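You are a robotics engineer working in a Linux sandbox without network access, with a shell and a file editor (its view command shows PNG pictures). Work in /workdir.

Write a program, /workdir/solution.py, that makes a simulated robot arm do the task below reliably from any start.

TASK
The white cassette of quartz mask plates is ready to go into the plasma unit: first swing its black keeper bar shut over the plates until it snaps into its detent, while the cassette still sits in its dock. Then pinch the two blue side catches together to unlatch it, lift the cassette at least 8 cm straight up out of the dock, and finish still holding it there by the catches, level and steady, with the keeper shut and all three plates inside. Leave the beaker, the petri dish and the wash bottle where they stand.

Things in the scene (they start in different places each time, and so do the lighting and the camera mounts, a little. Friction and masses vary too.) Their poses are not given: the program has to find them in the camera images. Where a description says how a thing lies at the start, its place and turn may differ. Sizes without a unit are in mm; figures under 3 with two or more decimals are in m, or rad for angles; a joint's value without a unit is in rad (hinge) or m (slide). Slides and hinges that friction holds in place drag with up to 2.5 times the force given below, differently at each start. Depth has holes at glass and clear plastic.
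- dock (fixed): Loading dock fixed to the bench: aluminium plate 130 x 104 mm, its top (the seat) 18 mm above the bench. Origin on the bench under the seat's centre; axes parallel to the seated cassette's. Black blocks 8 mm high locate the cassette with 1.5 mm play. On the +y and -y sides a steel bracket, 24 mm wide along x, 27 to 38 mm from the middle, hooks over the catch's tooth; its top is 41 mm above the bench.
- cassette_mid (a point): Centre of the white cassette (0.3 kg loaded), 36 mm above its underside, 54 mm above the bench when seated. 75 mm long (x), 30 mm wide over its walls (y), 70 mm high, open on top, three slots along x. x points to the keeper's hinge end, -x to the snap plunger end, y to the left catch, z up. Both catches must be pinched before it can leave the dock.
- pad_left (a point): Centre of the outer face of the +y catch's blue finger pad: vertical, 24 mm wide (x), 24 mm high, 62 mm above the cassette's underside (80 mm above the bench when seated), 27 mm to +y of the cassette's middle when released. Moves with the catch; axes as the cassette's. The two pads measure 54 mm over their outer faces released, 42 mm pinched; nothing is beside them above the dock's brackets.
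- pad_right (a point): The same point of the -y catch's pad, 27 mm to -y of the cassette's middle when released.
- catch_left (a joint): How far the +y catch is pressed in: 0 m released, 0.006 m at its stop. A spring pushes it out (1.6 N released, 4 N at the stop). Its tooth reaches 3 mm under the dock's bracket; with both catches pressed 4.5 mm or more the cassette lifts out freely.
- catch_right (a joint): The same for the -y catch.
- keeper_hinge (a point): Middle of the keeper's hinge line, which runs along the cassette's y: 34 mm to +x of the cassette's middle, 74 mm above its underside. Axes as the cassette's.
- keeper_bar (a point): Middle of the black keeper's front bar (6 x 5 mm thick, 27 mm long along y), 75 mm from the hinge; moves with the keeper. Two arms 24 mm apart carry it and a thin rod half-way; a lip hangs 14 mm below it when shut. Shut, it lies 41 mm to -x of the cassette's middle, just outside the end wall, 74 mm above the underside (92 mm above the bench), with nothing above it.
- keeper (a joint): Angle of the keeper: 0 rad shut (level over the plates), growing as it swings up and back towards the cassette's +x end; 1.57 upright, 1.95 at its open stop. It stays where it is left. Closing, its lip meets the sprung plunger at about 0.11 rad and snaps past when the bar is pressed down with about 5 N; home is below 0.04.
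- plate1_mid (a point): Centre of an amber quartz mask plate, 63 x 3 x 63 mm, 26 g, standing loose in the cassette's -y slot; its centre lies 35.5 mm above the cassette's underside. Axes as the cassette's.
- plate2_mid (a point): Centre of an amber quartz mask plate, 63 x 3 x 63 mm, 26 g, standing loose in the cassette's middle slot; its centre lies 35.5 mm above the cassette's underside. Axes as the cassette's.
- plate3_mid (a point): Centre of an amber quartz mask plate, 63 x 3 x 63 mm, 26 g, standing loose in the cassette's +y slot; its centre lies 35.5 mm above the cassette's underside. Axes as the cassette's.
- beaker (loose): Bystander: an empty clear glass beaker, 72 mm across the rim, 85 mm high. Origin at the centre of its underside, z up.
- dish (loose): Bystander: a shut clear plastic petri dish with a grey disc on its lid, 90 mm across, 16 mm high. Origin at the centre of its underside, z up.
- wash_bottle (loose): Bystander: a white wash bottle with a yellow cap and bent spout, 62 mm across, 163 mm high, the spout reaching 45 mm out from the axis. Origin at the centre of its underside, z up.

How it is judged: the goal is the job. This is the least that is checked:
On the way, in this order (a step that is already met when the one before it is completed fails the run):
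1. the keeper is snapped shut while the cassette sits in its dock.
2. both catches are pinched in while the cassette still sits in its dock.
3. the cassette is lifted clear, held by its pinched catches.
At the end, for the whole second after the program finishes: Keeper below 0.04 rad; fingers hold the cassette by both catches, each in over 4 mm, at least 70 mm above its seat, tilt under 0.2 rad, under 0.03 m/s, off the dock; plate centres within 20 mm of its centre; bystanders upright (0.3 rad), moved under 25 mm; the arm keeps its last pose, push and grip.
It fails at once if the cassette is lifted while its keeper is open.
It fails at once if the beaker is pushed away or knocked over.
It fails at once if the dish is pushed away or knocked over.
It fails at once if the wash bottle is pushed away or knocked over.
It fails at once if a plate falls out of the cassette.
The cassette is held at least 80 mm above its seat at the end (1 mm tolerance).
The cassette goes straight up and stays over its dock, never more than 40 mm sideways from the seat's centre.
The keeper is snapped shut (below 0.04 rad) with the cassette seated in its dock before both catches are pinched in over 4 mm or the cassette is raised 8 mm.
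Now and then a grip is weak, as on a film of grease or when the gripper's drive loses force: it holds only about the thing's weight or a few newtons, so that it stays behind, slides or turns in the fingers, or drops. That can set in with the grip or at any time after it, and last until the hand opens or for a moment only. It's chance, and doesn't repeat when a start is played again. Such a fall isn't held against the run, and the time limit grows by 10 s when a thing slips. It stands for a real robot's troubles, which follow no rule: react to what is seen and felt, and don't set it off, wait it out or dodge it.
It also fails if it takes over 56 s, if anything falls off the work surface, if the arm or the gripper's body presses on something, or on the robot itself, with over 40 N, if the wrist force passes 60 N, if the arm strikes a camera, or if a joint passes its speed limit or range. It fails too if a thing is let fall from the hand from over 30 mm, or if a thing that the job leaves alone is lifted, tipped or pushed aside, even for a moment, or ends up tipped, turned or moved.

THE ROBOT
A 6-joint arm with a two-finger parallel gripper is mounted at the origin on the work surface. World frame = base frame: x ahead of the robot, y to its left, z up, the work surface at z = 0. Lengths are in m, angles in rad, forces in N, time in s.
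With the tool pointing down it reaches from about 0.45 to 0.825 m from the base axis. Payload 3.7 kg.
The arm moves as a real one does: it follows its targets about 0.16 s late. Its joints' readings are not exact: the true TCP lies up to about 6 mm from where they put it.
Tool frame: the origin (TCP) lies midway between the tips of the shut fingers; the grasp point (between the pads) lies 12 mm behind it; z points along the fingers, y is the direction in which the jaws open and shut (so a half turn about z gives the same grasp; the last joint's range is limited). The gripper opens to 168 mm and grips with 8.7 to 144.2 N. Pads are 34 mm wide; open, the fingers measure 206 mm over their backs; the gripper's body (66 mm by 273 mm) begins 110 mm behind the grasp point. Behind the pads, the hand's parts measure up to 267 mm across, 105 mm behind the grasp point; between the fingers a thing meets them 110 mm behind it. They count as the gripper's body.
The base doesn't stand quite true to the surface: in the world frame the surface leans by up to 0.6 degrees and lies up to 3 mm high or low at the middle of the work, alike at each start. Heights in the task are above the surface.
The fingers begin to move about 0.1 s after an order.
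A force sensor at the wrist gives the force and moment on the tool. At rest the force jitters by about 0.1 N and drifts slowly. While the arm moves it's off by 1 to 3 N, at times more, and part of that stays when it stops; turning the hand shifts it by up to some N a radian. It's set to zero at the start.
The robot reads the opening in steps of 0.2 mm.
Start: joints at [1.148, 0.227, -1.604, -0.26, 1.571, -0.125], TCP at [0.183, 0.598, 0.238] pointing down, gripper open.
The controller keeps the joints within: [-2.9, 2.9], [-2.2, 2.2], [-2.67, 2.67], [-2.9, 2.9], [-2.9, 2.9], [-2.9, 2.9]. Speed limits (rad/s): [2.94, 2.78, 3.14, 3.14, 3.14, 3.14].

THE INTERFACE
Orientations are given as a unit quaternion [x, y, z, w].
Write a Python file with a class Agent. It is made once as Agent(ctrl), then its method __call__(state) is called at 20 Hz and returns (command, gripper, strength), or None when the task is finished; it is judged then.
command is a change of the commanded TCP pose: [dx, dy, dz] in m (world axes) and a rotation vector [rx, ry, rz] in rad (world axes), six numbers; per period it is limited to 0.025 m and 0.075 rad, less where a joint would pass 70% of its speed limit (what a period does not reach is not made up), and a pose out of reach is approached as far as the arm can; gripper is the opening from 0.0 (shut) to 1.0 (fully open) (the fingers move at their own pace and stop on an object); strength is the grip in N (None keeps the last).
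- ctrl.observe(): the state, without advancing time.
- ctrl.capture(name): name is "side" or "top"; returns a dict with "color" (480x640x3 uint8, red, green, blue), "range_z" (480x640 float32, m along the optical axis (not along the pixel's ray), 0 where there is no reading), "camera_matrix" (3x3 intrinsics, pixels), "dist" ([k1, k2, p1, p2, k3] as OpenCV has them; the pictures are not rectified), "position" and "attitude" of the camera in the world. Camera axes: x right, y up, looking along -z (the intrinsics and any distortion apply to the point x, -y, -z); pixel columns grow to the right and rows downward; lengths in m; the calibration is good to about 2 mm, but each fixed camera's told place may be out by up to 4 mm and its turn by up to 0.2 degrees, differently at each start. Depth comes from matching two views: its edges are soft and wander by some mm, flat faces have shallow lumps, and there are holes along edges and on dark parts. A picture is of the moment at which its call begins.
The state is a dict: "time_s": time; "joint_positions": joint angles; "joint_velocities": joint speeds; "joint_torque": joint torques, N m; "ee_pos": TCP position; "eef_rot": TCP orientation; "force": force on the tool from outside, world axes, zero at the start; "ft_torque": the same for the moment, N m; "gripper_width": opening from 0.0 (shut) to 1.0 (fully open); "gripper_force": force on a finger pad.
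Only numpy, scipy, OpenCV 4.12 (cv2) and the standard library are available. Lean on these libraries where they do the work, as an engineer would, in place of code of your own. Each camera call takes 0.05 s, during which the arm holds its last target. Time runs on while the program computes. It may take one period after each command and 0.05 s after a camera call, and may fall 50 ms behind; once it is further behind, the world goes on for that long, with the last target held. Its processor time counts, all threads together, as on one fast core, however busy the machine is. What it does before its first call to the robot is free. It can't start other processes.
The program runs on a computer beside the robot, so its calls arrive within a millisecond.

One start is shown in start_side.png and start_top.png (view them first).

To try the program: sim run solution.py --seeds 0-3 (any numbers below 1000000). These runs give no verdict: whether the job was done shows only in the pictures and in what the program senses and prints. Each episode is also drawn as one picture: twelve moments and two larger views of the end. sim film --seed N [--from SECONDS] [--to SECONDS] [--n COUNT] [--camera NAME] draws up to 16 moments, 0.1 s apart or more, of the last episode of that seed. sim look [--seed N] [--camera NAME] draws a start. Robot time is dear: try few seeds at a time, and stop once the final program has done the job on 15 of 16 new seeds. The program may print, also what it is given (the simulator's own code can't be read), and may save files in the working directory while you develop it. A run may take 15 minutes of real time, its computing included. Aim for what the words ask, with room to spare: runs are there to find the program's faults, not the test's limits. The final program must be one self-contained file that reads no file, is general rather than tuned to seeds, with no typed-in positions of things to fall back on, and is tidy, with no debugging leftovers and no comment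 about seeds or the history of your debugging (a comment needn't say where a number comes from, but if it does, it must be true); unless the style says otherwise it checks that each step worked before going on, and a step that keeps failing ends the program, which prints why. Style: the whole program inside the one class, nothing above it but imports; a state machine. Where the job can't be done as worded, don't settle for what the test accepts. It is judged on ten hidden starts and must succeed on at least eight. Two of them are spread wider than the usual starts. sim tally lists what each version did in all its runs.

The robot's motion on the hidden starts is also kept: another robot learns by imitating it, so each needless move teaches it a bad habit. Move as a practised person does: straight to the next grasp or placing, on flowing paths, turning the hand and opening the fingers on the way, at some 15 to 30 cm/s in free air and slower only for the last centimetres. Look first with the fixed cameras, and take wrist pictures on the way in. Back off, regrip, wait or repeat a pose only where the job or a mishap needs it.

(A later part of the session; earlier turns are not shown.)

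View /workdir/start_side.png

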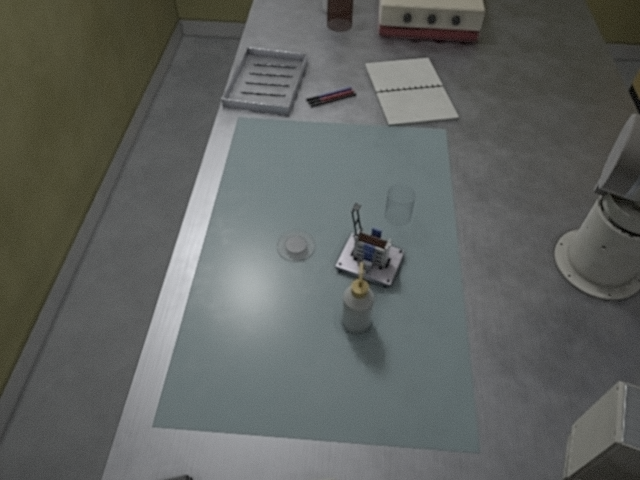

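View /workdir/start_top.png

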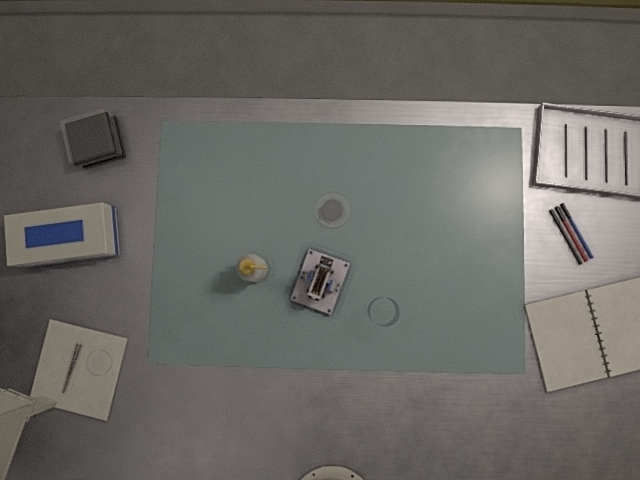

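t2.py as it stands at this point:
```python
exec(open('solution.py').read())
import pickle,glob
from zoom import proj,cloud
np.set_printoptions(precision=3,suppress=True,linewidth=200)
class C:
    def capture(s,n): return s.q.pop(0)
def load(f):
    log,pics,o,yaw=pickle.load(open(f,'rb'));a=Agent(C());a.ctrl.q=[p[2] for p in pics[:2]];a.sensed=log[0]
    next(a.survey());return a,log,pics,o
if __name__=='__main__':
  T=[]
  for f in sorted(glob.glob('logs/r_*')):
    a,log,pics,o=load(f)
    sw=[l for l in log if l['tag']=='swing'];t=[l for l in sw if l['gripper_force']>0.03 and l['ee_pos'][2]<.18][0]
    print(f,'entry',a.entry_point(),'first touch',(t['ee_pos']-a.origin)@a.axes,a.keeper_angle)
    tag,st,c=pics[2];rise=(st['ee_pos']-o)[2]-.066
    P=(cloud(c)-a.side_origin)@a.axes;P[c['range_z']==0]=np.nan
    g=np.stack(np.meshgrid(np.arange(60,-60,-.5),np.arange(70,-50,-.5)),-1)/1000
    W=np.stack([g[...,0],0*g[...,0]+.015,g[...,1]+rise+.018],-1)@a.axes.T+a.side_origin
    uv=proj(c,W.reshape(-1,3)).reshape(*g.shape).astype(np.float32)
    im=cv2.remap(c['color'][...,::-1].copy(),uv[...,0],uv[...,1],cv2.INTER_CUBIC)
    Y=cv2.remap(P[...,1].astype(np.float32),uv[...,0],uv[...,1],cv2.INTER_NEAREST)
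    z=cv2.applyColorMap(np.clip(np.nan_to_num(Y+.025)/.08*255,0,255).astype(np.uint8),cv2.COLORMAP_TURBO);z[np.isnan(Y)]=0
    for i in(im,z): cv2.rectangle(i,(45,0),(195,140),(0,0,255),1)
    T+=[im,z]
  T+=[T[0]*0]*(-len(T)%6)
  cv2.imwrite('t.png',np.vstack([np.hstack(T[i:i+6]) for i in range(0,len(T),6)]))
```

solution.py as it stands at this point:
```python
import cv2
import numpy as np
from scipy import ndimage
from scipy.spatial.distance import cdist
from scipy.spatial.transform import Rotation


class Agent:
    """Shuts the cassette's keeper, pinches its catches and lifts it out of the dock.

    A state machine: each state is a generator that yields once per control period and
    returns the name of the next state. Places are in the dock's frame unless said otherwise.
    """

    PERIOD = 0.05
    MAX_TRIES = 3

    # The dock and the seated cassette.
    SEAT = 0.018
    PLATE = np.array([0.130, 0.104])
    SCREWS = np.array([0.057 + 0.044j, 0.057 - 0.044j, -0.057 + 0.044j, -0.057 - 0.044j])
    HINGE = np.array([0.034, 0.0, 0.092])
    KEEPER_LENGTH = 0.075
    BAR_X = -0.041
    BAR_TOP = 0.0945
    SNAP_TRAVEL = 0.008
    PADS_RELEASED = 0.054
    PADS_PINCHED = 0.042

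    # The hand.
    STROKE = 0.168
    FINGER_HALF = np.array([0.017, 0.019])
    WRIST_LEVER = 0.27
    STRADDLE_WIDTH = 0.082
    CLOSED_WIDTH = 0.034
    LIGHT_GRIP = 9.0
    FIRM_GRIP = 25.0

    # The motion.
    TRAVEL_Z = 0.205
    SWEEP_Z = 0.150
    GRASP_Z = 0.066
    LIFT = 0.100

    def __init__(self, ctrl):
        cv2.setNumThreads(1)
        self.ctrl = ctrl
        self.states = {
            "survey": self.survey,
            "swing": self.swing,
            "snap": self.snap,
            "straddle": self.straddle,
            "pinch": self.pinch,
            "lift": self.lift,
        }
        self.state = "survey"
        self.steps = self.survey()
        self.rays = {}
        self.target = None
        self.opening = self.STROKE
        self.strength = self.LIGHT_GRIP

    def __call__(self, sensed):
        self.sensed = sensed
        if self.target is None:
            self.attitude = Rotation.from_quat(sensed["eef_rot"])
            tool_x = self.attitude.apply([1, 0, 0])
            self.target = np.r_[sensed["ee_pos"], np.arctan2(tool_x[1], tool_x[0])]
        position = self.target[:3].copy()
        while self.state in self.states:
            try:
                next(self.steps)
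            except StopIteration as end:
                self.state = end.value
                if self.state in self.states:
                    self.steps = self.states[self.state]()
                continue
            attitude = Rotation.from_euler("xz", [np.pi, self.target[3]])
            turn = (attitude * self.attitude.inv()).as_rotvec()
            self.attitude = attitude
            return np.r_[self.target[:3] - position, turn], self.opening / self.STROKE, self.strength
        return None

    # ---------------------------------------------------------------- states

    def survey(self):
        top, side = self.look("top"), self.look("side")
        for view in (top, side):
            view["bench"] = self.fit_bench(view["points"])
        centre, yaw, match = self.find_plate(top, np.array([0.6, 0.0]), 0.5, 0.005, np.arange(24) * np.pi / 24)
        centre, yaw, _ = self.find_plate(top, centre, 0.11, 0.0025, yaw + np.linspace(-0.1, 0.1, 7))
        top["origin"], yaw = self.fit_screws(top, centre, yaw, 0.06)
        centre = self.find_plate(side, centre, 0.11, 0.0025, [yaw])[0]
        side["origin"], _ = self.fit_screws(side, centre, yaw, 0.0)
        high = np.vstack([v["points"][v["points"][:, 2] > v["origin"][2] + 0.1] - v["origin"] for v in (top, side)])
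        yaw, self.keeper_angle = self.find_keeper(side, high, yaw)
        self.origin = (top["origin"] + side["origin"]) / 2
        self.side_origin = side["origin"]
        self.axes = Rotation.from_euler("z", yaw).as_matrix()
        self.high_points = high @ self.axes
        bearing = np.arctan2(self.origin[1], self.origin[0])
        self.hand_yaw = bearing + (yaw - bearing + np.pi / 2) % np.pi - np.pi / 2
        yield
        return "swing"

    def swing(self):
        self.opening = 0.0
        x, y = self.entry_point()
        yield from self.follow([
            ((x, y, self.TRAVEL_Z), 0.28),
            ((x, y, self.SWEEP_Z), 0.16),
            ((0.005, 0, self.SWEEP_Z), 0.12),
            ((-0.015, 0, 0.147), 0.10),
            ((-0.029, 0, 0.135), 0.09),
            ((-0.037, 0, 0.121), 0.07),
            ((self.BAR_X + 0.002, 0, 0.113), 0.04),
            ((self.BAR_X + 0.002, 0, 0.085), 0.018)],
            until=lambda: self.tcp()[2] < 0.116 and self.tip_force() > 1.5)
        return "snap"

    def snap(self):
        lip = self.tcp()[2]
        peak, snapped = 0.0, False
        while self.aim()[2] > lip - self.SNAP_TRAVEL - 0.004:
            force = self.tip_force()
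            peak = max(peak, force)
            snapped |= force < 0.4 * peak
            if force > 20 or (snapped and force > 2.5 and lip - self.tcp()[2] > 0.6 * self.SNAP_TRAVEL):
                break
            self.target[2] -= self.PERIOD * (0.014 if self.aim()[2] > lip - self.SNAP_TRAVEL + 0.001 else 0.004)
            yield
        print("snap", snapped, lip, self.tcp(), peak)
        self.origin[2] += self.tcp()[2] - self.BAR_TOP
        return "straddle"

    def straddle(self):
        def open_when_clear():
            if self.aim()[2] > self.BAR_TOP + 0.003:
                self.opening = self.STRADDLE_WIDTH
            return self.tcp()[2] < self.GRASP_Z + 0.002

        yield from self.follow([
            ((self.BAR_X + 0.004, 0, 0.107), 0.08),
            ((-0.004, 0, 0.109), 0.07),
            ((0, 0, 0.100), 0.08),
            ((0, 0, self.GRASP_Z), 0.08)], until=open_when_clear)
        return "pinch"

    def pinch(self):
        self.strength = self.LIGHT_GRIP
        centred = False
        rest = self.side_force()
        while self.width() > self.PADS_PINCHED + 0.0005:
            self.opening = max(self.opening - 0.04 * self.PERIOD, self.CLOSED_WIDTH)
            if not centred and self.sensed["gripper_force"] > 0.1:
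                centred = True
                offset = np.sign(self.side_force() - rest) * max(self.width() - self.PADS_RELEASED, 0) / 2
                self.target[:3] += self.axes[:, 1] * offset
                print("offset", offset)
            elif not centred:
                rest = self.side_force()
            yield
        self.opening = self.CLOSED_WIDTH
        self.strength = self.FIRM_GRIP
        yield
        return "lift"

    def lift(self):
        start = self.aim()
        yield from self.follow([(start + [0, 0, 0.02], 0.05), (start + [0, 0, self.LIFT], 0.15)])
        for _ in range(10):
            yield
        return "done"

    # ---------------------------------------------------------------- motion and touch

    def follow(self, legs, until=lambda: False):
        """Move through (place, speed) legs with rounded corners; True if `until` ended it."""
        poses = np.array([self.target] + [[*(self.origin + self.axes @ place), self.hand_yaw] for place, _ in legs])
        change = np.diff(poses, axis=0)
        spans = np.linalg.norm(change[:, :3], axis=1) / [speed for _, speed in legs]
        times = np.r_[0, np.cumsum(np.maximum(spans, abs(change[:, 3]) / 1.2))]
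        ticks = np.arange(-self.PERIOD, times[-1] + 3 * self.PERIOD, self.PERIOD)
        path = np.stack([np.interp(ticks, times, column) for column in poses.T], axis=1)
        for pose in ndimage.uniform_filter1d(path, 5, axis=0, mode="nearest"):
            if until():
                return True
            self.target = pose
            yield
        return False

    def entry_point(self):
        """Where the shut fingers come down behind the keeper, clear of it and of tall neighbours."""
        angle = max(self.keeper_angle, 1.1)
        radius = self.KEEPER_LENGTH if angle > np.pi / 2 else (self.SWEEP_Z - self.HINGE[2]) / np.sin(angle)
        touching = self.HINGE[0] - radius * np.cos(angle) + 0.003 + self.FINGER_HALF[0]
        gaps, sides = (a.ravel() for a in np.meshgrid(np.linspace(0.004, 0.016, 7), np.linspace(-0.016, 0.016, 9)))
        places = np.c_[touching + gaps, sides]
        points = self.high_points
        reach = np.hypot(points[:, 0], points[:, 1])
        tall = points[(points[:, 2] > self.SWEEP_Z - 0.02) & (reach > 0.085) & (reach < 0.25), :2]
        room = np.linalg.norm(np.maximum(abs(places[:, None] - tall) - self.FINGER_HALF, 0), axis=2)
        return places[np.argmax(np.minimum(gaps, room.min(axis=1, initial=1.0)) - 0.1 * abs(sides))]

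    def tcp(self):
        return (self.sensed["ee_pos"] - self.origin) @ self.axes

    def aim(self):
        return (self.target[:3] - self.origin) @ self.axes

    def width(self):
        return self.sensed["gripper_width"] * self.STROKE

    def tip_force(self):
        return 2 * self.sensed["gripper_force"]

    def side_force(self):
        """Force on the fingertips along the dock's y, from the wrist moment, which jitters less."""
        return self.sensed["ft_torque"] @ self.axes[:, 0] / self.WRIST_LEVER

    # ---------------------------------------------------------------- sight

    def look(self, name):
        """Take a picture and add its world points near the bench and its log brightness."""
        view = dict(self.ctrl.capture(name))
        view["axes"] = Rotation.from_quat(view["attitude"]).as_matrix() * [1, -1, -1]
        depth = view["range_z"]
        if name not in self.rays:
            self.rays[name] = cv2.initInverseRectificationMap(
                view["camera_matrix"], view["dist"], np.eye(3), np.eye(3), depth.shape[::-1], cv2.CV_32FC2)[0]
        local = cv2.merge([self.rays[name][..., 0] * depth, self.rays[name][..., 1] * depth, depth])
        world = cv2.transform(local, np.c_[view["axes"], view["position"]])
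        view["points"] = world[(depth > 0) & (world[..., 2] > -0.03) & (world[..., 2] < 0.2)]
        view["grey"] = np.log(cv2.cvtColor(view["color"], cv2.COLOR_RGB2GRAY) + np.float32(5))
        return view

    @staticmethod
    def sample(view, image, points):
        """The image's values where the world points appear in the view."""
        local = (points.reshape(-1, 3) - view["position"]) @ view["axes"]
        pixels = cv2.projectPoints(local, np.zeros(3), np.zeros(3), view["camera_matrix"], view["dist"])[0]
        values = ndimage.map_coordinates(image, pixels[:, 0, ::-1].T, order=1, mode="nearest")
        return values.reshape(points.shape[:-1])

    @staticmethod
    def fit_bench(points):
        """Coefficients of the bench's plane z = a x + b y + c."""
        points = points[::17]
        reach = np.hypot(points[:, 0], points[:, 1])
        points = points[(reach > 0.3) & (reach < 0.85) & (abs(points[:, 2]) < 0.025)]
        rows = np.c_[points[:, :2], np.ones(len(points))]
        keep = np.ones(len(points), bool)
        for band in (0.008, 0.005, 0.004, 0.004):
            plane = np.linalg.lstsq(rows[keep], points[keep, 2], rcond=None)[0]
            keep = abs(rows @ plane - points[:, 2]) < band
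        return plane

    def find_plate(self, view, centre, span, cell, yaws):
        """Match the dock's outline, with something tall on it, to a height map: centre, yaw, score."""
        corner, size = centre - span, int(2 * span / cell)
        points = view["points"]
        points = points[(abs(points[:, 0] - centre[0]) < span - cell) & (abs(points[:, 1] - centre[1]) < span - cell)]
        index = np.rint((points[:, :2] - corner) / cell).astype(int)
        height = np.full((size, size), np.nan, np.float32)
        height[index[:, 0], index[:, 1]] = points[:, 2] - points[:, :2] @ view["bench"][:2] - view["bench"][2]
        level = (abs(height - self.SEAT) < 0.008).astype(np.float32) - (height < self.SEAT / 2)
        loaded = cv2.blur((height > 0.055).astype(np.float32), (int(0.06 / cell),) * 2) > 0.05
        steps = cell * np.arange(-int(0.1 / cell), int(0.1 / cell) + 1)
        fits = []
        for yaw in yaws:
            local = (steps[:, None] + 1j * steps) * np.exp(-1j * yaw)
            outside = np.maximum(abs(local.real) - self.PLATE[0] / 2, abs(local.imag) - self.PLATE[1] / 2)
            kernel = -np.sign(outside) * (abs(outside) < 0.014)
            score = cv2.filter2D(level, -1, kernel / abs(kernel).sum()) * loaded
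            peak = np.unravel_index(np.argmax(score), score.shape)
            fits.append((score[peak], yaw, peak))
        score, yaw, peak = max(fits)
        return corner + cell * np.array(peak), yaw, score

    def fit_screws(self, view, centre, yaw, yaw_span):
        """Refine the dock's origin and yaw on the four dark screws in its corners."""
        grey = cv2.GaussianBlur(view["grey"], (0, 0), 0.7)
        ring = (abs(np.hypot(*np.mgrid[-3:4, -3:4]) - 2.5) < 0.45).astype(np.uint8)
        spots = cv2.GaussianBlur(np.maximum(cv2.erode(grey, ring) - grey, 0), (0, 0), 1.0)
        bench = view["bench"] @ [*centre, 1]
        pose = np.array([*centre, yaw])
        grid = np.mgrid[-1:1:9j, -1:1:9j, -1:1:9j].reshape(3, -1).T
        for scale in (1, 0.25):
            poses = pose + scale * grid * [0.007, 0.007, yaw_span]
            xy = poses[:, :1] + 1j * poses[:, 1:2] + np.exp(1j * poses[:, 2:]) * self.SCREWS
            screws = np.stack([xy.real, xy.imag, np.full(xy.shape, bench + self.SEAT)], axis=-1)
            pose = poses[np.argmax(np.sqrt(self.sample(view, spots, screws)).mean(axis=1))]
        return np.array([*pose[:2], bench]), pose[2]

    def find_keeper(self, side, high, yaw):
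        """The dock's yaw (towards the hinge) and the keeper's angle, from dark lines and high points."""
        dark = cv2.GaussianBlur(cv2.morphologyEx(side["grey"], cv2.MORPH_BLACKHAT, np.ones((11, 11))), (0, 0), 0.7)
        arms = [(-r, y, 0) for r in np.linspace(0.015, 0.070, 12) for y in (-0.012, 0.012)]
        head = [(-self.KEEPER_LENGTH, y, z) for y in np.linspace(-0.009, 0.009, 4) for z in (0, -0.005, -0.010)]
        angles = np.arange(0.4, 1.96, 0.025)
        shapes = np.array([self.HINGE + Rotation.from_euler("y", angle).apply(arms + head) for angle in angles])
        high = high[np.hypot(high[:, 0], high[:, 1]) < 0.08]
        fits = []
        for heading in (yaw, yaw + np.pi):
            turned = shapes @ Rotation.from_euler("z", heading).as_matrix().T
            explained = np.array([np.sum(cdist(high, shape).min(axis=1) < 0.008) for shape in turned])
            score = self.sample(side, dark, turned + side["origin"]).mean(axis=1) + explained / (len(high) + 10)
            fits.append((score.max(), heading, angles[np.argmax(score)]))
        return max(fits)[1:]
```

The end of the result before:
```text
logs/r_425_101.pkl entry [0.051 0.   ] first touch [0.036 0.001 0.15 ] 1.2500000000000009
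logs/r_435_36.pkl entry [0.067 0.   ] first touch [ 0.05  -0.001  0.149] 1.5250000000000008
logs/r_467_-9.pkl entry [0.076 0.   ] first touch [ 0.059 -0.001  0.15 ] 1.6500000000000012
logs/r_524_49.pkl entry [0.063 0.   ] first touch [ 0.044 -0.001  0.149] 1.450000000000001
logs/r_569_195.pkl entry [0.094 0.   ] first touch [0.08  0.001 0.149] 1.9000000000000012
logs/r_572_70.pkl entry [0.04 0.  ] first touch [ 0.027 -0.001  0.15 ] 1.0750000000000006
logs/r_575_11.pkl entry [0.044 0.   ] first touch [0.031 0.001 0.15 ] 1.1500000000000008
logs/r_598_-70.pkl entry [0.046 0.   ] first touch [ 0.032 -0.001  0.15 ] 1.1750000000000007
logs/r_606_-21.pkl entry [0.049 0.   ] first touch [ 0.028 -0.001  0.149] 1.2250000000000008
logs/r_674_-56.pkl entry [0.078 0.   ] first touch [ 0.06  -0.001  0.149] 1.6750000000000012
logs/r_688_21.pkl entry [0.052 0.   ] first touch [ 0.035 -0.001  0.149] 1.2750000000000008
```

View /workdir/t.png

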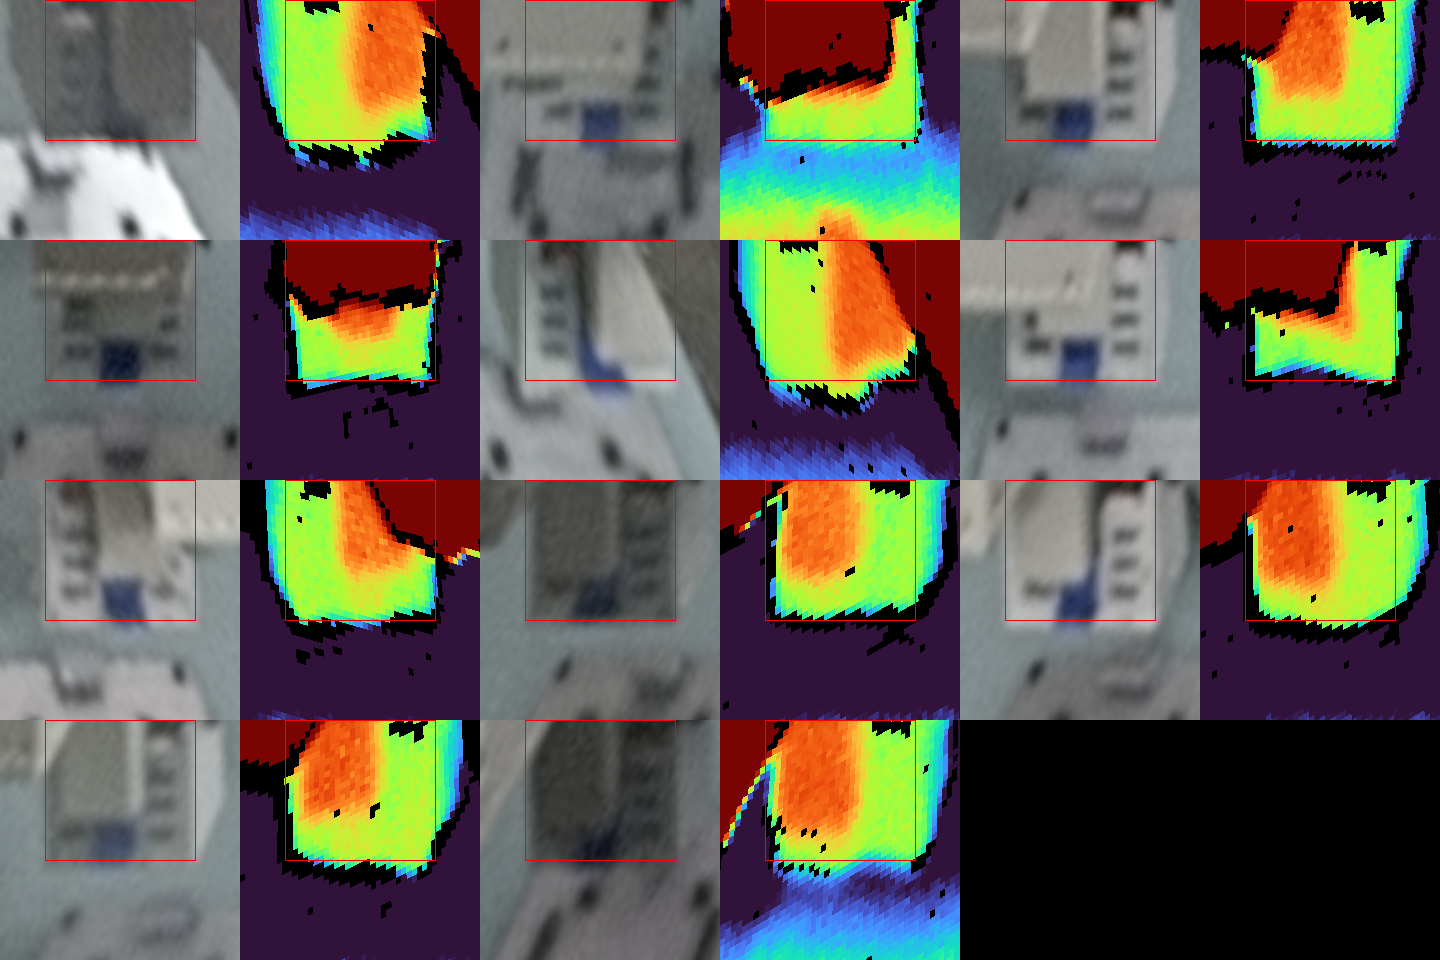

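```bash
cd /workdir; cat > t3.py <<'E'
from t2 import *
g=np.stack(np.meshgrid(np.arange(60,-60,-.25),np.arange(90,-10,-.25)),-1)/1000
acc={y:[] for y in(.015,.021,.027)}
for f in sorted(glob.glob('data/c*')):
    d=pickle.load(open(f,'rb'));a=Agent(C());a.ctrl.q=[d['top'][0],d['side'][0]];next(a.survey());c=d['side'][0]
    for y in acc:
        W=np.stack([g[...,0],0*g[...,0]+y,g[...,1]+.018],-1)@a.axes.T+a.side_origin
        uv=proj(c,W.reshape(-1,3)).reshape(*g.shape).astype(np.float32)
        acc[y].append(cv2.remap(c['color'][...,::-1].copy(),uv[...,0],uv[...,1],cv2.INTER_CUBIC))
T=[]
for y in acc:
    im=np.clip(np.mean(acc[y],0)*1.5,0,255).astype(np.uint8)
    for k in range(0,480,40):
        for j in range(0,400,40): cv2.circle(im,(k,j),1,(0,0,255),-1)
    cv2.circle(im,(240,360),3,(0,255,0),-1);T.append(im)
cv2.imwrite('t.png',np.hstack(T))
m=np.mean(acc[.015],0).mean(2)
z=g[:,0,1]*1000;x=g[0,:,0]*1000
p=m[:,abs(abs(x)-23)<4].mean(1);print([(z[i],round(p[i])) for i in range(1,399) if p[i]<p[i-1] and p[i]<p[i+1]])
print(np.c_[x,m[abs(z-27)<1].mean(0)-m[abs(z-33)<1].mean(0)][80:400:8].T.round())
E
python t3.py
```

View /workdir/t.png

```text
[(np.float64(71.0), 47), (np.float64(44.0), 84), (np.float64(30.0), 87), (np.float64(15.25), 80), (np.float64(-4.75), 78)]
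[[ 40.  38.  36.  34.  32.  30.  28.  26.  24.  22.  20.  18.  16.  14.  12.  10.   8.   6.   4.   2.   0.  -2.  -4.  -6.  -8. -10. -12. -14. -16. -18. -20. -22. -24. -26. -28. -30. -32. -34. -36.
  -38.]
 [ -7.  -6.  -5.  -4.  -3.  -0.  -1.  -1.  -4.  -4.  -3.  -0.   4.   2.  -0.  -1.  -2.  -3.  -7.  -9.  -7.  -4.  -3.  -2.  -1.  -2.  -3.  -1.  -1.  -1.  -0.  -1.   1.   2.   1.  -1.  -1.  -1.  -2.
   -5.]]
```

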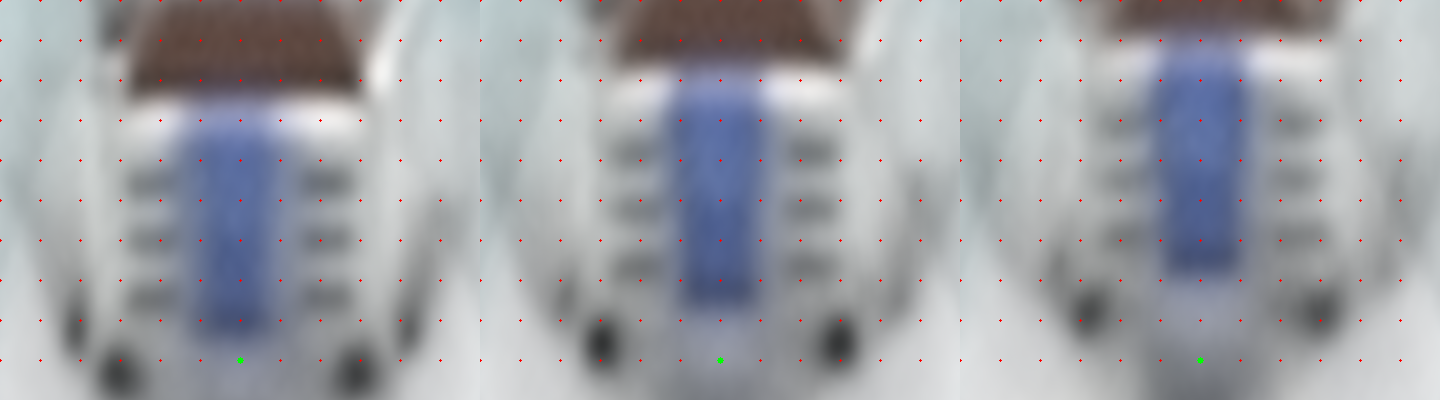

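```bash
cd /workdir; python - <<'E'
s=open('solution.py').read()
a=s.index('    def __init__');b=s.index('    # ---------------------------------------------------------------- sight')
head='''import cv2
import numpy as np
from scipy import ndimage
from scipy.spatial.distance import cdist
from scipy.spatial.transform import Rotation


class Agent:
    """Shuts the cassette's keeper, pinches its catches and lifts it out of the dock.

    A state machine: each state is a generator that yields once per control period and
    returns the next state, or None to end the program.

        survey -> swing -> snap -> straddle -> pinch -> lift -> inspect
        keeper not shut:  withdraw -> survey
        grip not good:    set_down -> relocate -> straddle -> pinch -> reseat -> lift

    Places are in the dock's frame (x to the hinge, z up from the bench) unless said otherwise.
    """

    PERIOD = 0.05
    MAX_TRIES = 4

    # The dock and the seated cassette.
    SEAT = 0.018
    PLATE = np.array([0.130, 0.104])
    SCREWS = np.array([0.057 + 0.044j, 0.057 - 0.044j, -0.057 + 0.044j, -0.057 - 0.044j])
    BRACKET_TOP = 0.041
    HINGE = np.array([0.034, 0.0, 0.092])
    KEEPER_LENGTH = 0.075
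    BAR_TOP = 0.0945
    SNAP_TRAVEL = 0.008
    WALL_Y = 0.015
    VENTS = np.array([x + 1j * z for x in (-0.026, -0.022, -0.018, 0.018, 0.022, 0.026) for z in (0.016, 0.030, 0.044)])
    PAD_Z = 0.080
    PADS_RELEASED = 0.054
    PADS_PINCHED = 0.042

    # The arm and its hand.
    REACH = (0.36, 0.83)
    STROKE = 0.168
    FINGER_HALF = np.array([0.017, 0.019])
    WRIST_LEVER = 0.27
    LIGHT_GRIP = 9.0
    FIRM_GRIP = 25.0
    GRIP_OPENING = 0.034  # Fingers that lose the pads stop short of the walls and the keeper.

    # Where the fingertips go.
    TRAVEL_Z = 0.205
    SWING_Z = 0.150
    PRESS_X = -0.039
    GRASP_Z = 0.065
    LIFT = 0.105

'''
mid='''    def __init__(self, ctrl):
        cv2.setNumThreads(1)
        self.ctrl = ctrl
        self.state = self.survey
        self.steps = self.state()
        self.failures = {}
        self.rays = {}
        self.target = None  # Commanded x, y, z and yaw of the tool in the world.
        self.opening = self.STROKE
        self.strength = self.LIGHT_GRIP
        self.grasp = np.array([0.0, 0.0, self.GRASP_Z])
        self.straddle_opening = 0.080
        self.foot_y = None  # Where the cassette stands after a slip; None while it is latched.

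    def __call__(self, sensed):
        self.sensed = sensed
        if self.target is None:
            self.attitude = Rotation.from_quat(sensed["eef_rot"])
            tool_x = self.attitude.apply([1, 0, 0])
            self.target = np.r_[sensed["ee_pos"], np.arctan2(tool_x[1], tool_x[0])]
        position = self.target[:3].copy()
        while self.state:
            try:
                next(self.steps)
            except StopIteration as end:
                self.state = end.value
                self.steps = self.state and self.state()
                continue
            attitude = Rotation.from_euler("xz", [np.pi, self.target[3]])
            turn = (attitude * self.attitude.inv()).as_rotvec()
            self.attitude = attitude
            return np.r_[self.target[:3] - position, turn], self.opening / self.STROKE, self.strength
        return None

    def retry(self, remedy, reason):
        """The state that mends a failed step, or None once it has been needed too often."""
        self.failures[remedy] = self.failures.get(remedy, 0) + 1
        if self.failures[remedy] >= self.MAX_TRIES:
            print(f"Giving up: {reason}.")
            return None
        print(f"Trying again: {reason}.")
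        return remedy

    # ---------------------------------------------------------------- states

    def survey(self):
        """Find the dock, its hinge end and the keeper's angle with both cameras."""
        top, side = self.look("top"), self.look("side")
        yield
        for view in (top, side):
            view["bench"] = self.fit_bench(view["points"])
        centre, yaw, match = self.find_plate(top, np.array([0.6, 0.0]), 0.5, 0.005, np.arange(24) * np.pi / 24)
        if match < 0.5:
            return self.retry(self.survey, "no dock with a cassette is in sight")
        centre, yaw, _ = self.find_plate(top, centre, 0.11, 0.0025, yaw + np.linspace(-0.1, 0.1, 7))
        top["origin"], yaw = self.fit_screws(top, centre, yaw, 0.06)
        centre, _, _ = self.find_plate(side, centre, 0.11, 0.0025, [yaw])
        side["origin"], _ = self.fit_screws(side, centre, yaw, 0.0)
        if np.linalg.norm(top["origin"] - side["origin"]) > 0.025:
            return self.retry(self.survey, "the cameras disagree about the dock's place")
        high = np.vstack([v["points"][v["points"][:, 2] > v["origin"][2] + 0.1] - v["origin"] for v in (top, side)])
        yaw, self.keeper_angle = self.find_keeper(side, high, yaw)

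        self.origin = (top["origin"] + side["origin"]) / 2
        self.side_origin = side["origin"]
        self.axes = Rotation.from_euler("z", yaw).as_matrix()
        self.near_side = np.sign((side["position"] - self.origin) @ self.axes[:, 1])
        self.high_points = high @ self.axes
        bearing = np.arctan2(self.origin[1], self.origin[0])
        self.hand_yaw = bearing + (yaw - bearing + np.pi / 2) % np.pi - np.pi / 2
        self.lookout = self.aim()
        return self.swing

    def swing(self):
        """Come down behind the keeper with shut fingers and stroke it over until its lip meets the plunger."""
        self.opening = 0.0
        x, y = self.entry_point()

        def on_bar():
            return self.tcp()[0] < self.PRESS_X + 0.02 and self.tcp()[2] < self.BAR_TOP + 0.026

        touched = yield from self.follow(
            [((x, y, self.TRAVEL_Z), 0.28),
             ((x, y, self.SWING_Z), 0.16),
             ((0.005, 0, self.SWING_Z), 0.12),
             ((-0.015, 0, 0.147), 0.10),
             ((-0.029, 0, 0.135), 0.09),
             ((-0.037, 0, 0.122), 0.07),
             ((self.PRESS_X, 0, 0.115), 0.04),
             ((self.PRESS_X, 0, self.BAR_TOP - 0.005), 0.018)],
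            until=lambda: self.tip_force() > (1.5 if on_bar() else 10.0))
        if not touched:
            return self.retry(self.withdraw, "the fingers did not meet the keeper")
        if not on_bar():
            return self.retry(self.withdraw, "the fingers were blocked on the way")
        return self.snap

    def snap(self):
        """Press the bar through the detent: the force must rise, fall away and rise again at the stop."""
        lip = self.tcp()[2]
        home = lip - self.SNAP_TRAVEL
        peak, gave_way = 0.0, False
        while self.aim()[2] > home - 0.004 and self.tip_force() < 20.0:
            force = self.tip_force()
            peak = max(peak, force)
            gave_way |= force < 0.5 * peak
            if gave_way and force > max(2.0, 0.5 * peak) and self.tcp()[2] < home + 0.003:
                self.origin[2] += self.tcp()[2] - self.BAR_TOP
                return self.straddle
            self.target[2] -= self.PERIOD * (0.014 if self.aim()[2] > home + 0.001 else 0.005)
            yield
        if self.tip_force() >= 20.0 and self.keeper_angle == 0:
            self.origin[2] += self.tcp()[2] - self.BAR_TOP
            return self.straddle
        return self.retry(self.withdraw, "the keeper was not felt to snap home")

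    def withdraw(self):
        """Leave the keeper and clear the cameras' view."""
        yield from self.follow([((*self.tcp()[:2], self.TRAVEL_Z), 0.2), (self.lookout, 0.28)])
        yield from self.settle()
        return self.survey

    def straddle(self):
        """Open the fingers above the cassette and lower them on either side of the catches."""
        x, y, _ = self.grasp
        legs = [((x, y, self.BAR_TOP + 0.006), 0.08), (self.grasp, 0.08)]
        if self.foot_y is None:
            legs = [((self.PRESS_X + 0.002, 0, 0.107), 0.08), ((-0.004, 0, 0.109), 0.07)] + legs
        else:
            legs = [((x, y, self.BAR_TOP + 0.04), 0.18)] + legs

        def blocked():
            if self.aim()[2] > self.BAR_TOP + 0.003:
                self.opening = self.straddle_opening
            return self.width() > self.PADS_RELEASED and self.tip_force() > 5.0

        if (yield from self.follow(legs, until=blocked)):
            return self.retry(self.relocate, "a finger came down on the cassette")
        return self.pinch

    def pinch(self):
        """Close gently on the catches, moving the hand sideways to where the cassette is felt to be."""
        self.strength = self.LIGHT_GRIP
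        touched, rest = False, self.side_force()
        for _ in range(int(3.5 / self.PERIOD)):
            push = self.side_force() - rest
            if self.width() < self.PADS_PINCHED + 0.0005 and abs(push) < 4.0:
                break
            self.opening = max(self.opening - 0.04 * self.PERIOD, self.GRIP_OPENING)
            shift = 0.0
            if touched:
                shift = np.clip(0.003 * (push - np.clip(push, -2.5, 2.5)), -0.012, 0.012) * self.PERIOD
            elif self.tip_force() > 0.2:
                touched = True
                if self.foot_y is None:
                    shift = np.sign(push) * max(self.width() - self.PADS_RELEASED, 0) / 2
            else:
                rest += push
            if self.foot_y is not None:
                righting = np.clip(self.foot_y - self.grasp[1], -0.03 * self.PERIOD, 0.03 * self.PERIOD)
                self.grasp[1] += righting
                shift += righting
            self.target[:3] += shift * self.axes[:, 1]
            yield
        else:
            return self.retry(self.relocate, "the catches would not go in")
        self.opening = self.GRIP_OPENING
        return self.lift if self.foot_y is None else self.reseat

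    def reseat(self):
        """With its teeth drawn in and held lightly, slide a perched cassette down into the dock."""
        yield from self.follow([((*self.aim()[:2], self.GRASP_Z), 0.03)])
        yield from self.settle()
        return self.lift

    def lift(self):
        """Grip firmly and rise straight up, slowly while the teeth pass the brackets."""
        self.strength = self.FIRM_GRIP
        self.grasp = self.aim()
        yield
        unloaded = min(self.sensed["force"][2], 0.0)

        def trouble():
            return not self.holding() or self.sensed["force"][2] < unloaded - 18.0

        yield
        legs = [(self.grasp + [0, 0, 0.02], 0.05), (self.grasp + [0, 0, self.LIFT], 0.15)]
        if (yield from self.follow(legs, until=trouble)) or (yield from self.settle(until=trouble)):
            return self.retry(self.set_down, "the cassette snagged" if self.holding() else "the grip gave way")
        return self.inspect

    def inspect(self):
        """See that the cassette came up with the hand and hangs level."""
        sag, tilted = self.measure_hold(self.look("side"), self.tcp()[2] - self.grasp[2])
        yield
        if not self.holding():
            return self.retry(self.set_down, "the grip gave way")
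        if sag > 0.012 or tilted:
            return self.retry(self.set_down, "the cassette has slid or turned in the fingers")
        print("The cassette is lifted by its catches with the keeper shut.")
        return None

    def set_down(self):
        """Lower whatever is still between the fingers until the dock takes its weight."""
        def empty():
            return self.tip_force() < 0.2

        near = self.grasp + [0, 0, 0.03]
        if self.tcp()[2] > near[2]:
            yield from self.follow([(near, 0.2)], until=empty)
        else:
            self.target[2] = self.sensed["ee_pos"][2]
        self.strength = self.LIGHT_GRIP
        yield from self.follow([(self.grasp, 0.04)], until=lambda: empty() or self.sensed["force"][2] > 6.0)
        self.target[2] = self.sensed["ee_pos"][2]
        return self.relocate

    def relocate(self):
        """Let go, rise out of the side camera's way and see how the cassette now stands."""
        self.opening = max(self.opening, 0.07)
        for _ in range(int(1.0 / self.PERIOD)):
            if self.width() > self.PADS_RELEASED:
                break
            yield
        yield from self.follow([((*self.aim()[:2], self.TRAVEL_Z - 0.015), 0.2)])
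        yield from self.settle()
        found = self.find_cassette(self.look("side"))
        yield
        if found is None:
            return self.retry(self.relocate, "the cassette is not standing on its dock")
        x, pad_y, self.foot_y, lean = found
        self.grasp = np.array([x, pad_y, self.GRASP_Z + 0.012])
        self.straddle_opening = 0.084 + 0.04 * abs(lean)
        return self.straddle

    # ---------------------------------------------------------------- motion and touch

    def follow(self, legs, until=lambda: False):
        """Move through (place, speed) legs with rounded corners; True if `until` ended it."""
        poses = np.array([self.target] + [[*(self.origin + self.axes @ place), self.hand_yaw] for place, _ in legs])
        reach = np.hypot(poses[:, :1], poses[:, 1:2])
        poses[:, :2] *= np.clip(reach, *self.REACH) / reach
        change = np.diff(poses, axis=0)
        spans = np.linalg.norm(change[:, :3], axis=1) / [speed for _, speed in legs]
        times = np.r_[0, np.cumsum(np.maximum(spans, abs(change[:, 3]) / 1.2))]
        ticks = np.arange(-self.PERIOD, times[-1] + 3 * self.PERIOD, self.PERIOD)
        path = np.stack([np.interp(ticks, times, column) for column in poses.T], axis=1)
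        for pose in ndimage.uniform_filter1d(path, 5, axis=0, mode="nearest"):
            if until():
                return True
            self.target = pose
            yield
        return False

    def settle(self, until=lambda: False):
        """Let the arm catch up with its target; True if `until` ended it."""
        for _ in range(int(0.5 / self.PERIOD)):
            if until():
                return True
            if np.linalg.norm(self.tcp() - self.aim()) < 0.002 and abs(self.sensed["joint_velocities"]).max() < 0.02:
                break
            yield
        return False

    def entry_point(self):
        """Where the shut fingers come down behind the keeper, clear of it and of tall neighbours."""
        angle = max(self.keeper_angle, 1.0)
        radius = self.KEEPER_LENGTH if angle > np.pi / 2 else (self.SWING_Z - self.HINGE[2]) / np.sin(angle)
        touching = self.HINGE[0] - radius * np.cos(angle) + 0.003 + self.FINGER_HALF[0]
        gaps, sides = np.mgrid[0.004:0.016:7j, -0.016:0.016:9j].reshape(2, -1)
        places = np.c_[touching + gaps, sides]
        points = self.high_points
        reach = np.hypot(points[:, 0], points[:, 1])
        tall = points[(points[:, 2] > self.SWING_Z - 0.02) & (reach > 0.085) & (reach < 0.25), :2]
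        room = np.linalg.norm(np.maximum(abs(places[:, None] - tall) - self.FINGER_HALF, 0), axis=2)
        return places[np.argmax(np.minimum(gaps, room.min(axis=1, initial=1.0)) - 0.1 * abs(sides))]

    def tcp(self):
        return (self.sensed["ee_pos"] - self.origin) @ self.axes

    def aim(self):
        return (self.target[:3] - self.origin) @ self.axes

    def width(self):
        return self.sensed["gripper_width"] * self.STROKE

    def tip_force(self):
        """Contact force on the two fingers together."""
        return 2 * self.sensed["gripper_force"]

    def side_force(self):
        """Force on the fingertips along the dock's y, from the wrist moment, which jitters less."""
        return self.sensed["ft_torque"] @ self.axes[:, 0] / self.WRIST_LEVER

    def holding(self):
        """Both catches are pressed in, with most of the ordered grip."""
        pinched = self.GRIP_OPENING + 0.002 < self.width() < self.PADS_PINCHED + 0.002
        return pinched and self.sensed["gripper_force"] > 0.5 * self.strength

'''
tail=s[b:]
tail=tail.replace('''        world = cv2.transform(local, np.c_[view["axes"], view["position"]])
        view["points"] = world[(depth > 0) & (world[..., 2] > -0.03) & (world[..., 2] < 0.2)]
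''','''        view["world"] = cv2.transform(local, np.c_[view["axes"], view["position"]])
        view["valid"] = (depth > 0) & (view["world"][..., 2] > -0.03) & (view["world"][..., 2] < 0.2)
        view["points"] = view["world"][view["valid"]]
''')
tail=tail.replace('''        fits = []
        for heading in''','''        fits = []
        for heading in''')
tail+='''
    def measure_hold(self, view, rise):
        """How far the held cassette's underside is below where `rise` should put it, and whether it is tilted."""
        x, z = np.mgrid[-0.05:0.05:51j, -0.04:0.06:101j]
        wall = np.stack([x, np.full(x.shape, self.near_side * self.WALL_Y), z + self.SEAT + rise], axis=-1)
        wall = wall @ self.axes.T + self.side_origin
        ahead = self.near_side * (view["world"] - self.side_origin) @ self.axes[:, 1] - self.WALL_Y
        solid = self.sample(view, (view["valid"] & (ahead > -0.012)).astype(np.float32), wall)
        bare = self.sample(view, (view["valid"] & (abs(ahead) < 0.012)).astype(np.float32), wall)
        rows = solid[abs(x[:, 0]) < 0.03].mean(axis=0) > 0.5
        sag = -z[0, np.argmax(rows)] if rows.any() else np.inf

        grey = self.sample(view, cv2.GaussianBlur(view["grey"], (0, 0), 0.7), wall)
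        vents = bare * (np.minimum(np.roll(grey, 7, axis=1), np.roll(grey, -7, axis=1)) - grey).clip(0)
        pitch, dx, dz = np.mgrid[-0.35:0.35:15j, -0.01:0.01:11j, -0.012:0.012:17j][..., None]
        spots = np.exp(1j * pitch) * (self.VENTS - 0.03j) + 0.03j + dx + 1j * dz
        index = [(spots.real - x[0, 0]) / 0.002, (spots.imag - z[0, 0]) / 0.001]
        score = ndimage.map_coordinates(vents, index, order=1).mean(axis=-1).max(axis=(1, 2))
        level = abs(pitch[:, 0, 0, 0]) < 0.12
        print(sag, (score*1000).round())
        return sag, score[~level].max() > score[level].max() + 0.015

    def find_cassette(self, view):
        """The pads' x and y, the underside's y and the sideways lean of a cassette on the dock, or None."""
        points = (view["points"] - self.side_origin) @ self.axes
        red, green, blue = view["color"][view["valid"]].T.astype(np.float32)
        is_blue = blue > 1.15 * np.maximum(red, green) + 3
        inside = (abs(points[:, :2]) < 0.07).all(axis=1) & (points[:, 2] > self.BRACKET_TOP) & (points[:, 2] < 0.125)
        wall, catches = points[inside & ~is_blue], points[inside & is_blue]
        pads = catches[catches[:, 2] > self.PAD_Z - 0.015]
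        leans, offsets = np.mgrid[-0.7:0.7:29j, -0.05:0.05:51j].reshape(2, -1, 1)
        across = (wall[:, 1] - offsets) * np.cos(leans) - (wall[:, 2] - self.PAD_Z) * np.sin(leans)
        support = np.exp(-((across - self.near_side * self.WALL_Y) / 0.003) ** 2).sum(axis=1)
        best = np.argmax(support)
        lean, pad_y = leans[best, 0], offsets[best, 0]
        print('cass',len(pads),len(catches),support[best],lean,pad_y)
        if len(pads) < 15 or support[best] < 50 or abs(lean) > 0.62:
            return None
        return np.median(pads[:, 0]), pad_y, pad_y - 0.05 * np.tan(lean), lean
'''
open('solution.py','w').write(head+mid+tail)
E
cat > t2.py <<'E'
exec(open('solution.py').read())
import pickle,glob,time
np.set_printoptions(precision=3,suppress=True,linewidth=200)
class C:
    def capture(s,n): return s.q.pop(0)
def mk(top,side):
    a=Agent(C());a.ctrl.q=[top,side];a.target=np.array([.18,.6,.24,0]);list(a.survey());return a
def load(f):
    log,pics,o,yaw=pickle.load(open(f,'rb'));return mk(pics[0][2],pics[1][2]),log,pics,o
if __name__=='__main__':
  for f in sorted(glob.glob('logs/r_*')):
    a,log,pics,o=load(f)
    tag,st,c=pics[2];rise=(st['ee_pos']-o)[2]-.066;a.ctrl.q=[c];t=time.time();print(f,round(rise,3),a.measure_hold(a.look('side'),rise),time.time()-t)
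  for f in sorted(glob.glob('drops/r_*')):
    a,log,pics,o=load(f)
    for k in(3,4): a.ctrl.q=[pics[k][2]];t=time.time();print(f,np.array(a.find_cassette(a.look('side'))),time.time()-t)
  for f in sorted(glob.glob('data/c*')):
    d=pickle.load(open(f,'rb'));a=mk(d['top'][0],d['side'][0]);a.ctrl.q=[d['side'][1]];print(f,np.array(a.find_cassette(a.look('side'))))
E
python t2.py
```

```text
0.0020000000000000018 [16. 17. 18. 20. 21. 22. 23. 26. 26. 25. 25. 27. 37. 43. 39.]
logs/r_425_101.pkl 0.1 (np.float64(0.0020000000000000018), np.True_) 0.2560734748840332
0.04 [44. 50. 43. 34. 33. 32. 50. 62. 55. 33. 31. 33. 39. 47. 42.]
logs/r_435_36.pkl 0.04 (np.float64(0.04), np.False_) 0.07745003700256348
-0.0010000000000000009 [111. 132. 124.  99. 102. 105. 135. 159. 144. 111. 100.  97.  89.  86.  82.]
logs/r_467_-9.pkl 0.1 (np.float64(-0.0010000000000000009), np.False_) 0.07063674926757812
-0.0020000000000000018 [58. 68. 60. 45. 48. 52. 71. 83. 72. 56. 57. 55. 65. 77. 70.]
logs/r_524_49.pkl 0.1 (np.float64(-0.0020000000000000018), np.False_) 0.0699162483215332
0.0030000000000000027 [26. 27. 31. 32. 34. 33. 34. 37. 55. 67. 68. 65. 60. 53. 57.]
logs/r_569_195.pkl 0.1 (np.float64(0.0030000000000000027), np.False_) 0.06620669364929199
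-0.005999999999999998 [112. 142. 134. 102. 103. 103. 116. 144. 142. 116.  92.  88.  89.  83.  81.]
logs/r_572_70.pkl 0.1 (np.float64(-0.005999999999999998), np.False_) 0.03726911544799805
-0.0020000000000000018 [39. 39. 42. 43. 45. 52. 72. 78. 68. 56. 57. 56. 73. 78. 67.]
logs/r_575_11.pkl 0.1 (np.float64(-0.0020000000000000018), np.False_) 0.06728410720825195
-0.0049999999999999975 [53. 73. 77. 61. 57. 56. 58. 73. 71. 61. 50. 45. 40. 39. 40.]
logs/r_598_-70.pkl 0.1 (np.float64(-0.0049999999999999975), np.False_) 0.057511329650878906
-0.0 [ 87.  98.  95.  79.  79.  81.  93. 113. 108.  83.  77.  70.  63.  63.  65.]
logs/r_606_-21.pkl 0.1 (np.float64(-0.0), np.False_) 0.0658721923828125
0.0010000000000000009 [58. 67. 57. 47. 50. 52. 68. 78. 67. 50. 45. 44. 42. 44. 40.]
logs/r_674_-56.pkl 0.1 (np.float64(0.0010000000000000009), np.False_) 0.04792070388793945
0.0010000000000000009 [50. 53. 52. 54. 54. 55. 52. 49. 47. 42. 40. 39. 34. 30. 29.]
logs/r_688_21.pkl 0.07 (np.float64(0.0010000000000000009), np.False_) 0.04469037055969238
cass 30 112 171.36095777985662 0.04999999999999993 0.0020000000000000018
drops/r_435_36.pkl [-0.002  0.002 -0.001  0.05 ] 0.06653332710266113
cass 171 252 301.79037397864306 -0.050000000000000044 0.0
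drops/r_435_36.pkl [-0.001  0.     0.003 -0.05 ] 0.12707090377807617
cass 237 266 175.37668605406589 -0.7 -0.020000000000000004
drops/r_524_49.pkl None 0.1598834991455078
cass 299 317 208.07627905107876 -0.7 -0.020000000000000004
drops/r_524_49.pkl None 0.10786128044128418
cass 258 259 181.8766944764197 -0.7 -0.020000000000000004
drops/r_572_70.pkl None 0.13714218139648438
cass 305 318 212.11010161380432 -0.7 -0.018000000000000002
drops/r_572_70.pkl None 0.14109539985656738
cass 232 263 204.42227798269107 -0.7 -0.022000000000000002
drops/r_688_21.pkl None 0.10626506805419922
cass 258 281 209.82307440057218 -0.7 -0.026000000000000002
drops/r_688_21.pkl None 0.13120579719543457
cass 151 239 188.1795305653897 0.0 0.0020000000000000018
data/c000_510823.pkl [-0.     0.002  0.002  0.   ]
cass 142 207 154.34462112792173 0.0 0.0
data/c001_497553.pkl [-0.001  0.     0.     0.   ]
cass 139 220 176.04315179652144 0.0 0.0
data/c002_502760.pkl [-0.001  0.     0.     0.   ]
cass 174 245 192.26969494333073 -0.09999999999999998 0.0
data/c003_487859.pkl [ 0.002  0.     0.005 -0.1  ]
cass 161 244 207.30484559367991 -0.09999999999999998 -0.0020000000000000018
data/c004_496724.pkl [-0.001 -0.002  0.003 -0.1  ]
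cass 165 231 179.20821836760433 -0.050000000000000044 0.0020000000000000018
data/c005_524780.pkl [-0.001  0.002  0.005 -0.05 ]
cass 156 226 199.852261045697 -0.050000000000000044 0.0
data/c006_485063.pkl [-0.001  0.     0.003 -0.05 ]
cass 118 164 176.4548529744037 -0.09999999999999998 0.0
data/c007_488530.pkl [-0.002  0.     0.005 -0.1  ]
cass 99 138 181.2213473450423 -0.050000000000000044 0.0
data/c008_523533.pkl [ 0.     0.     0.003 -0.05 ]
cass 116 176 148.1175565616913 0.04999999999999993 0.0020000000000000018
data/c009_495942.pkl [ 0.001  0.002 -0.001  0.05 ]
cass 1 1 190.0119766107017 -0.050000000000000044 0.0
data/c010_518784.pkl None
cass 113 164 174.05749364841012 -0.050000000000000044 0.0
data/c011_494930.pkl [-0.001  0.     0.003 -0.05 ]
cass 108 160 157.11122799311343 0.0 0.0
data/c012_507422.pkl [0. 0. 0. 0.]
cass 155 216 149.77306395674998 -0.050000000000000044 0.0
data/c013_521166.pkl [ 0.001  0.     0.003 -0.05 ]
cass 144 213 192.30908005573534 -0.050000000000000044 0.0
data/c014_518248.pkl [ 0.001  0.     0.003 -0.05 ]
cass 152 232 184.65128006746232 -0.050000000000000044 -0.0020000000000000018
data/c015_493164.pkl [ 0.001 -0.002  0.001 -0.05 ]
```

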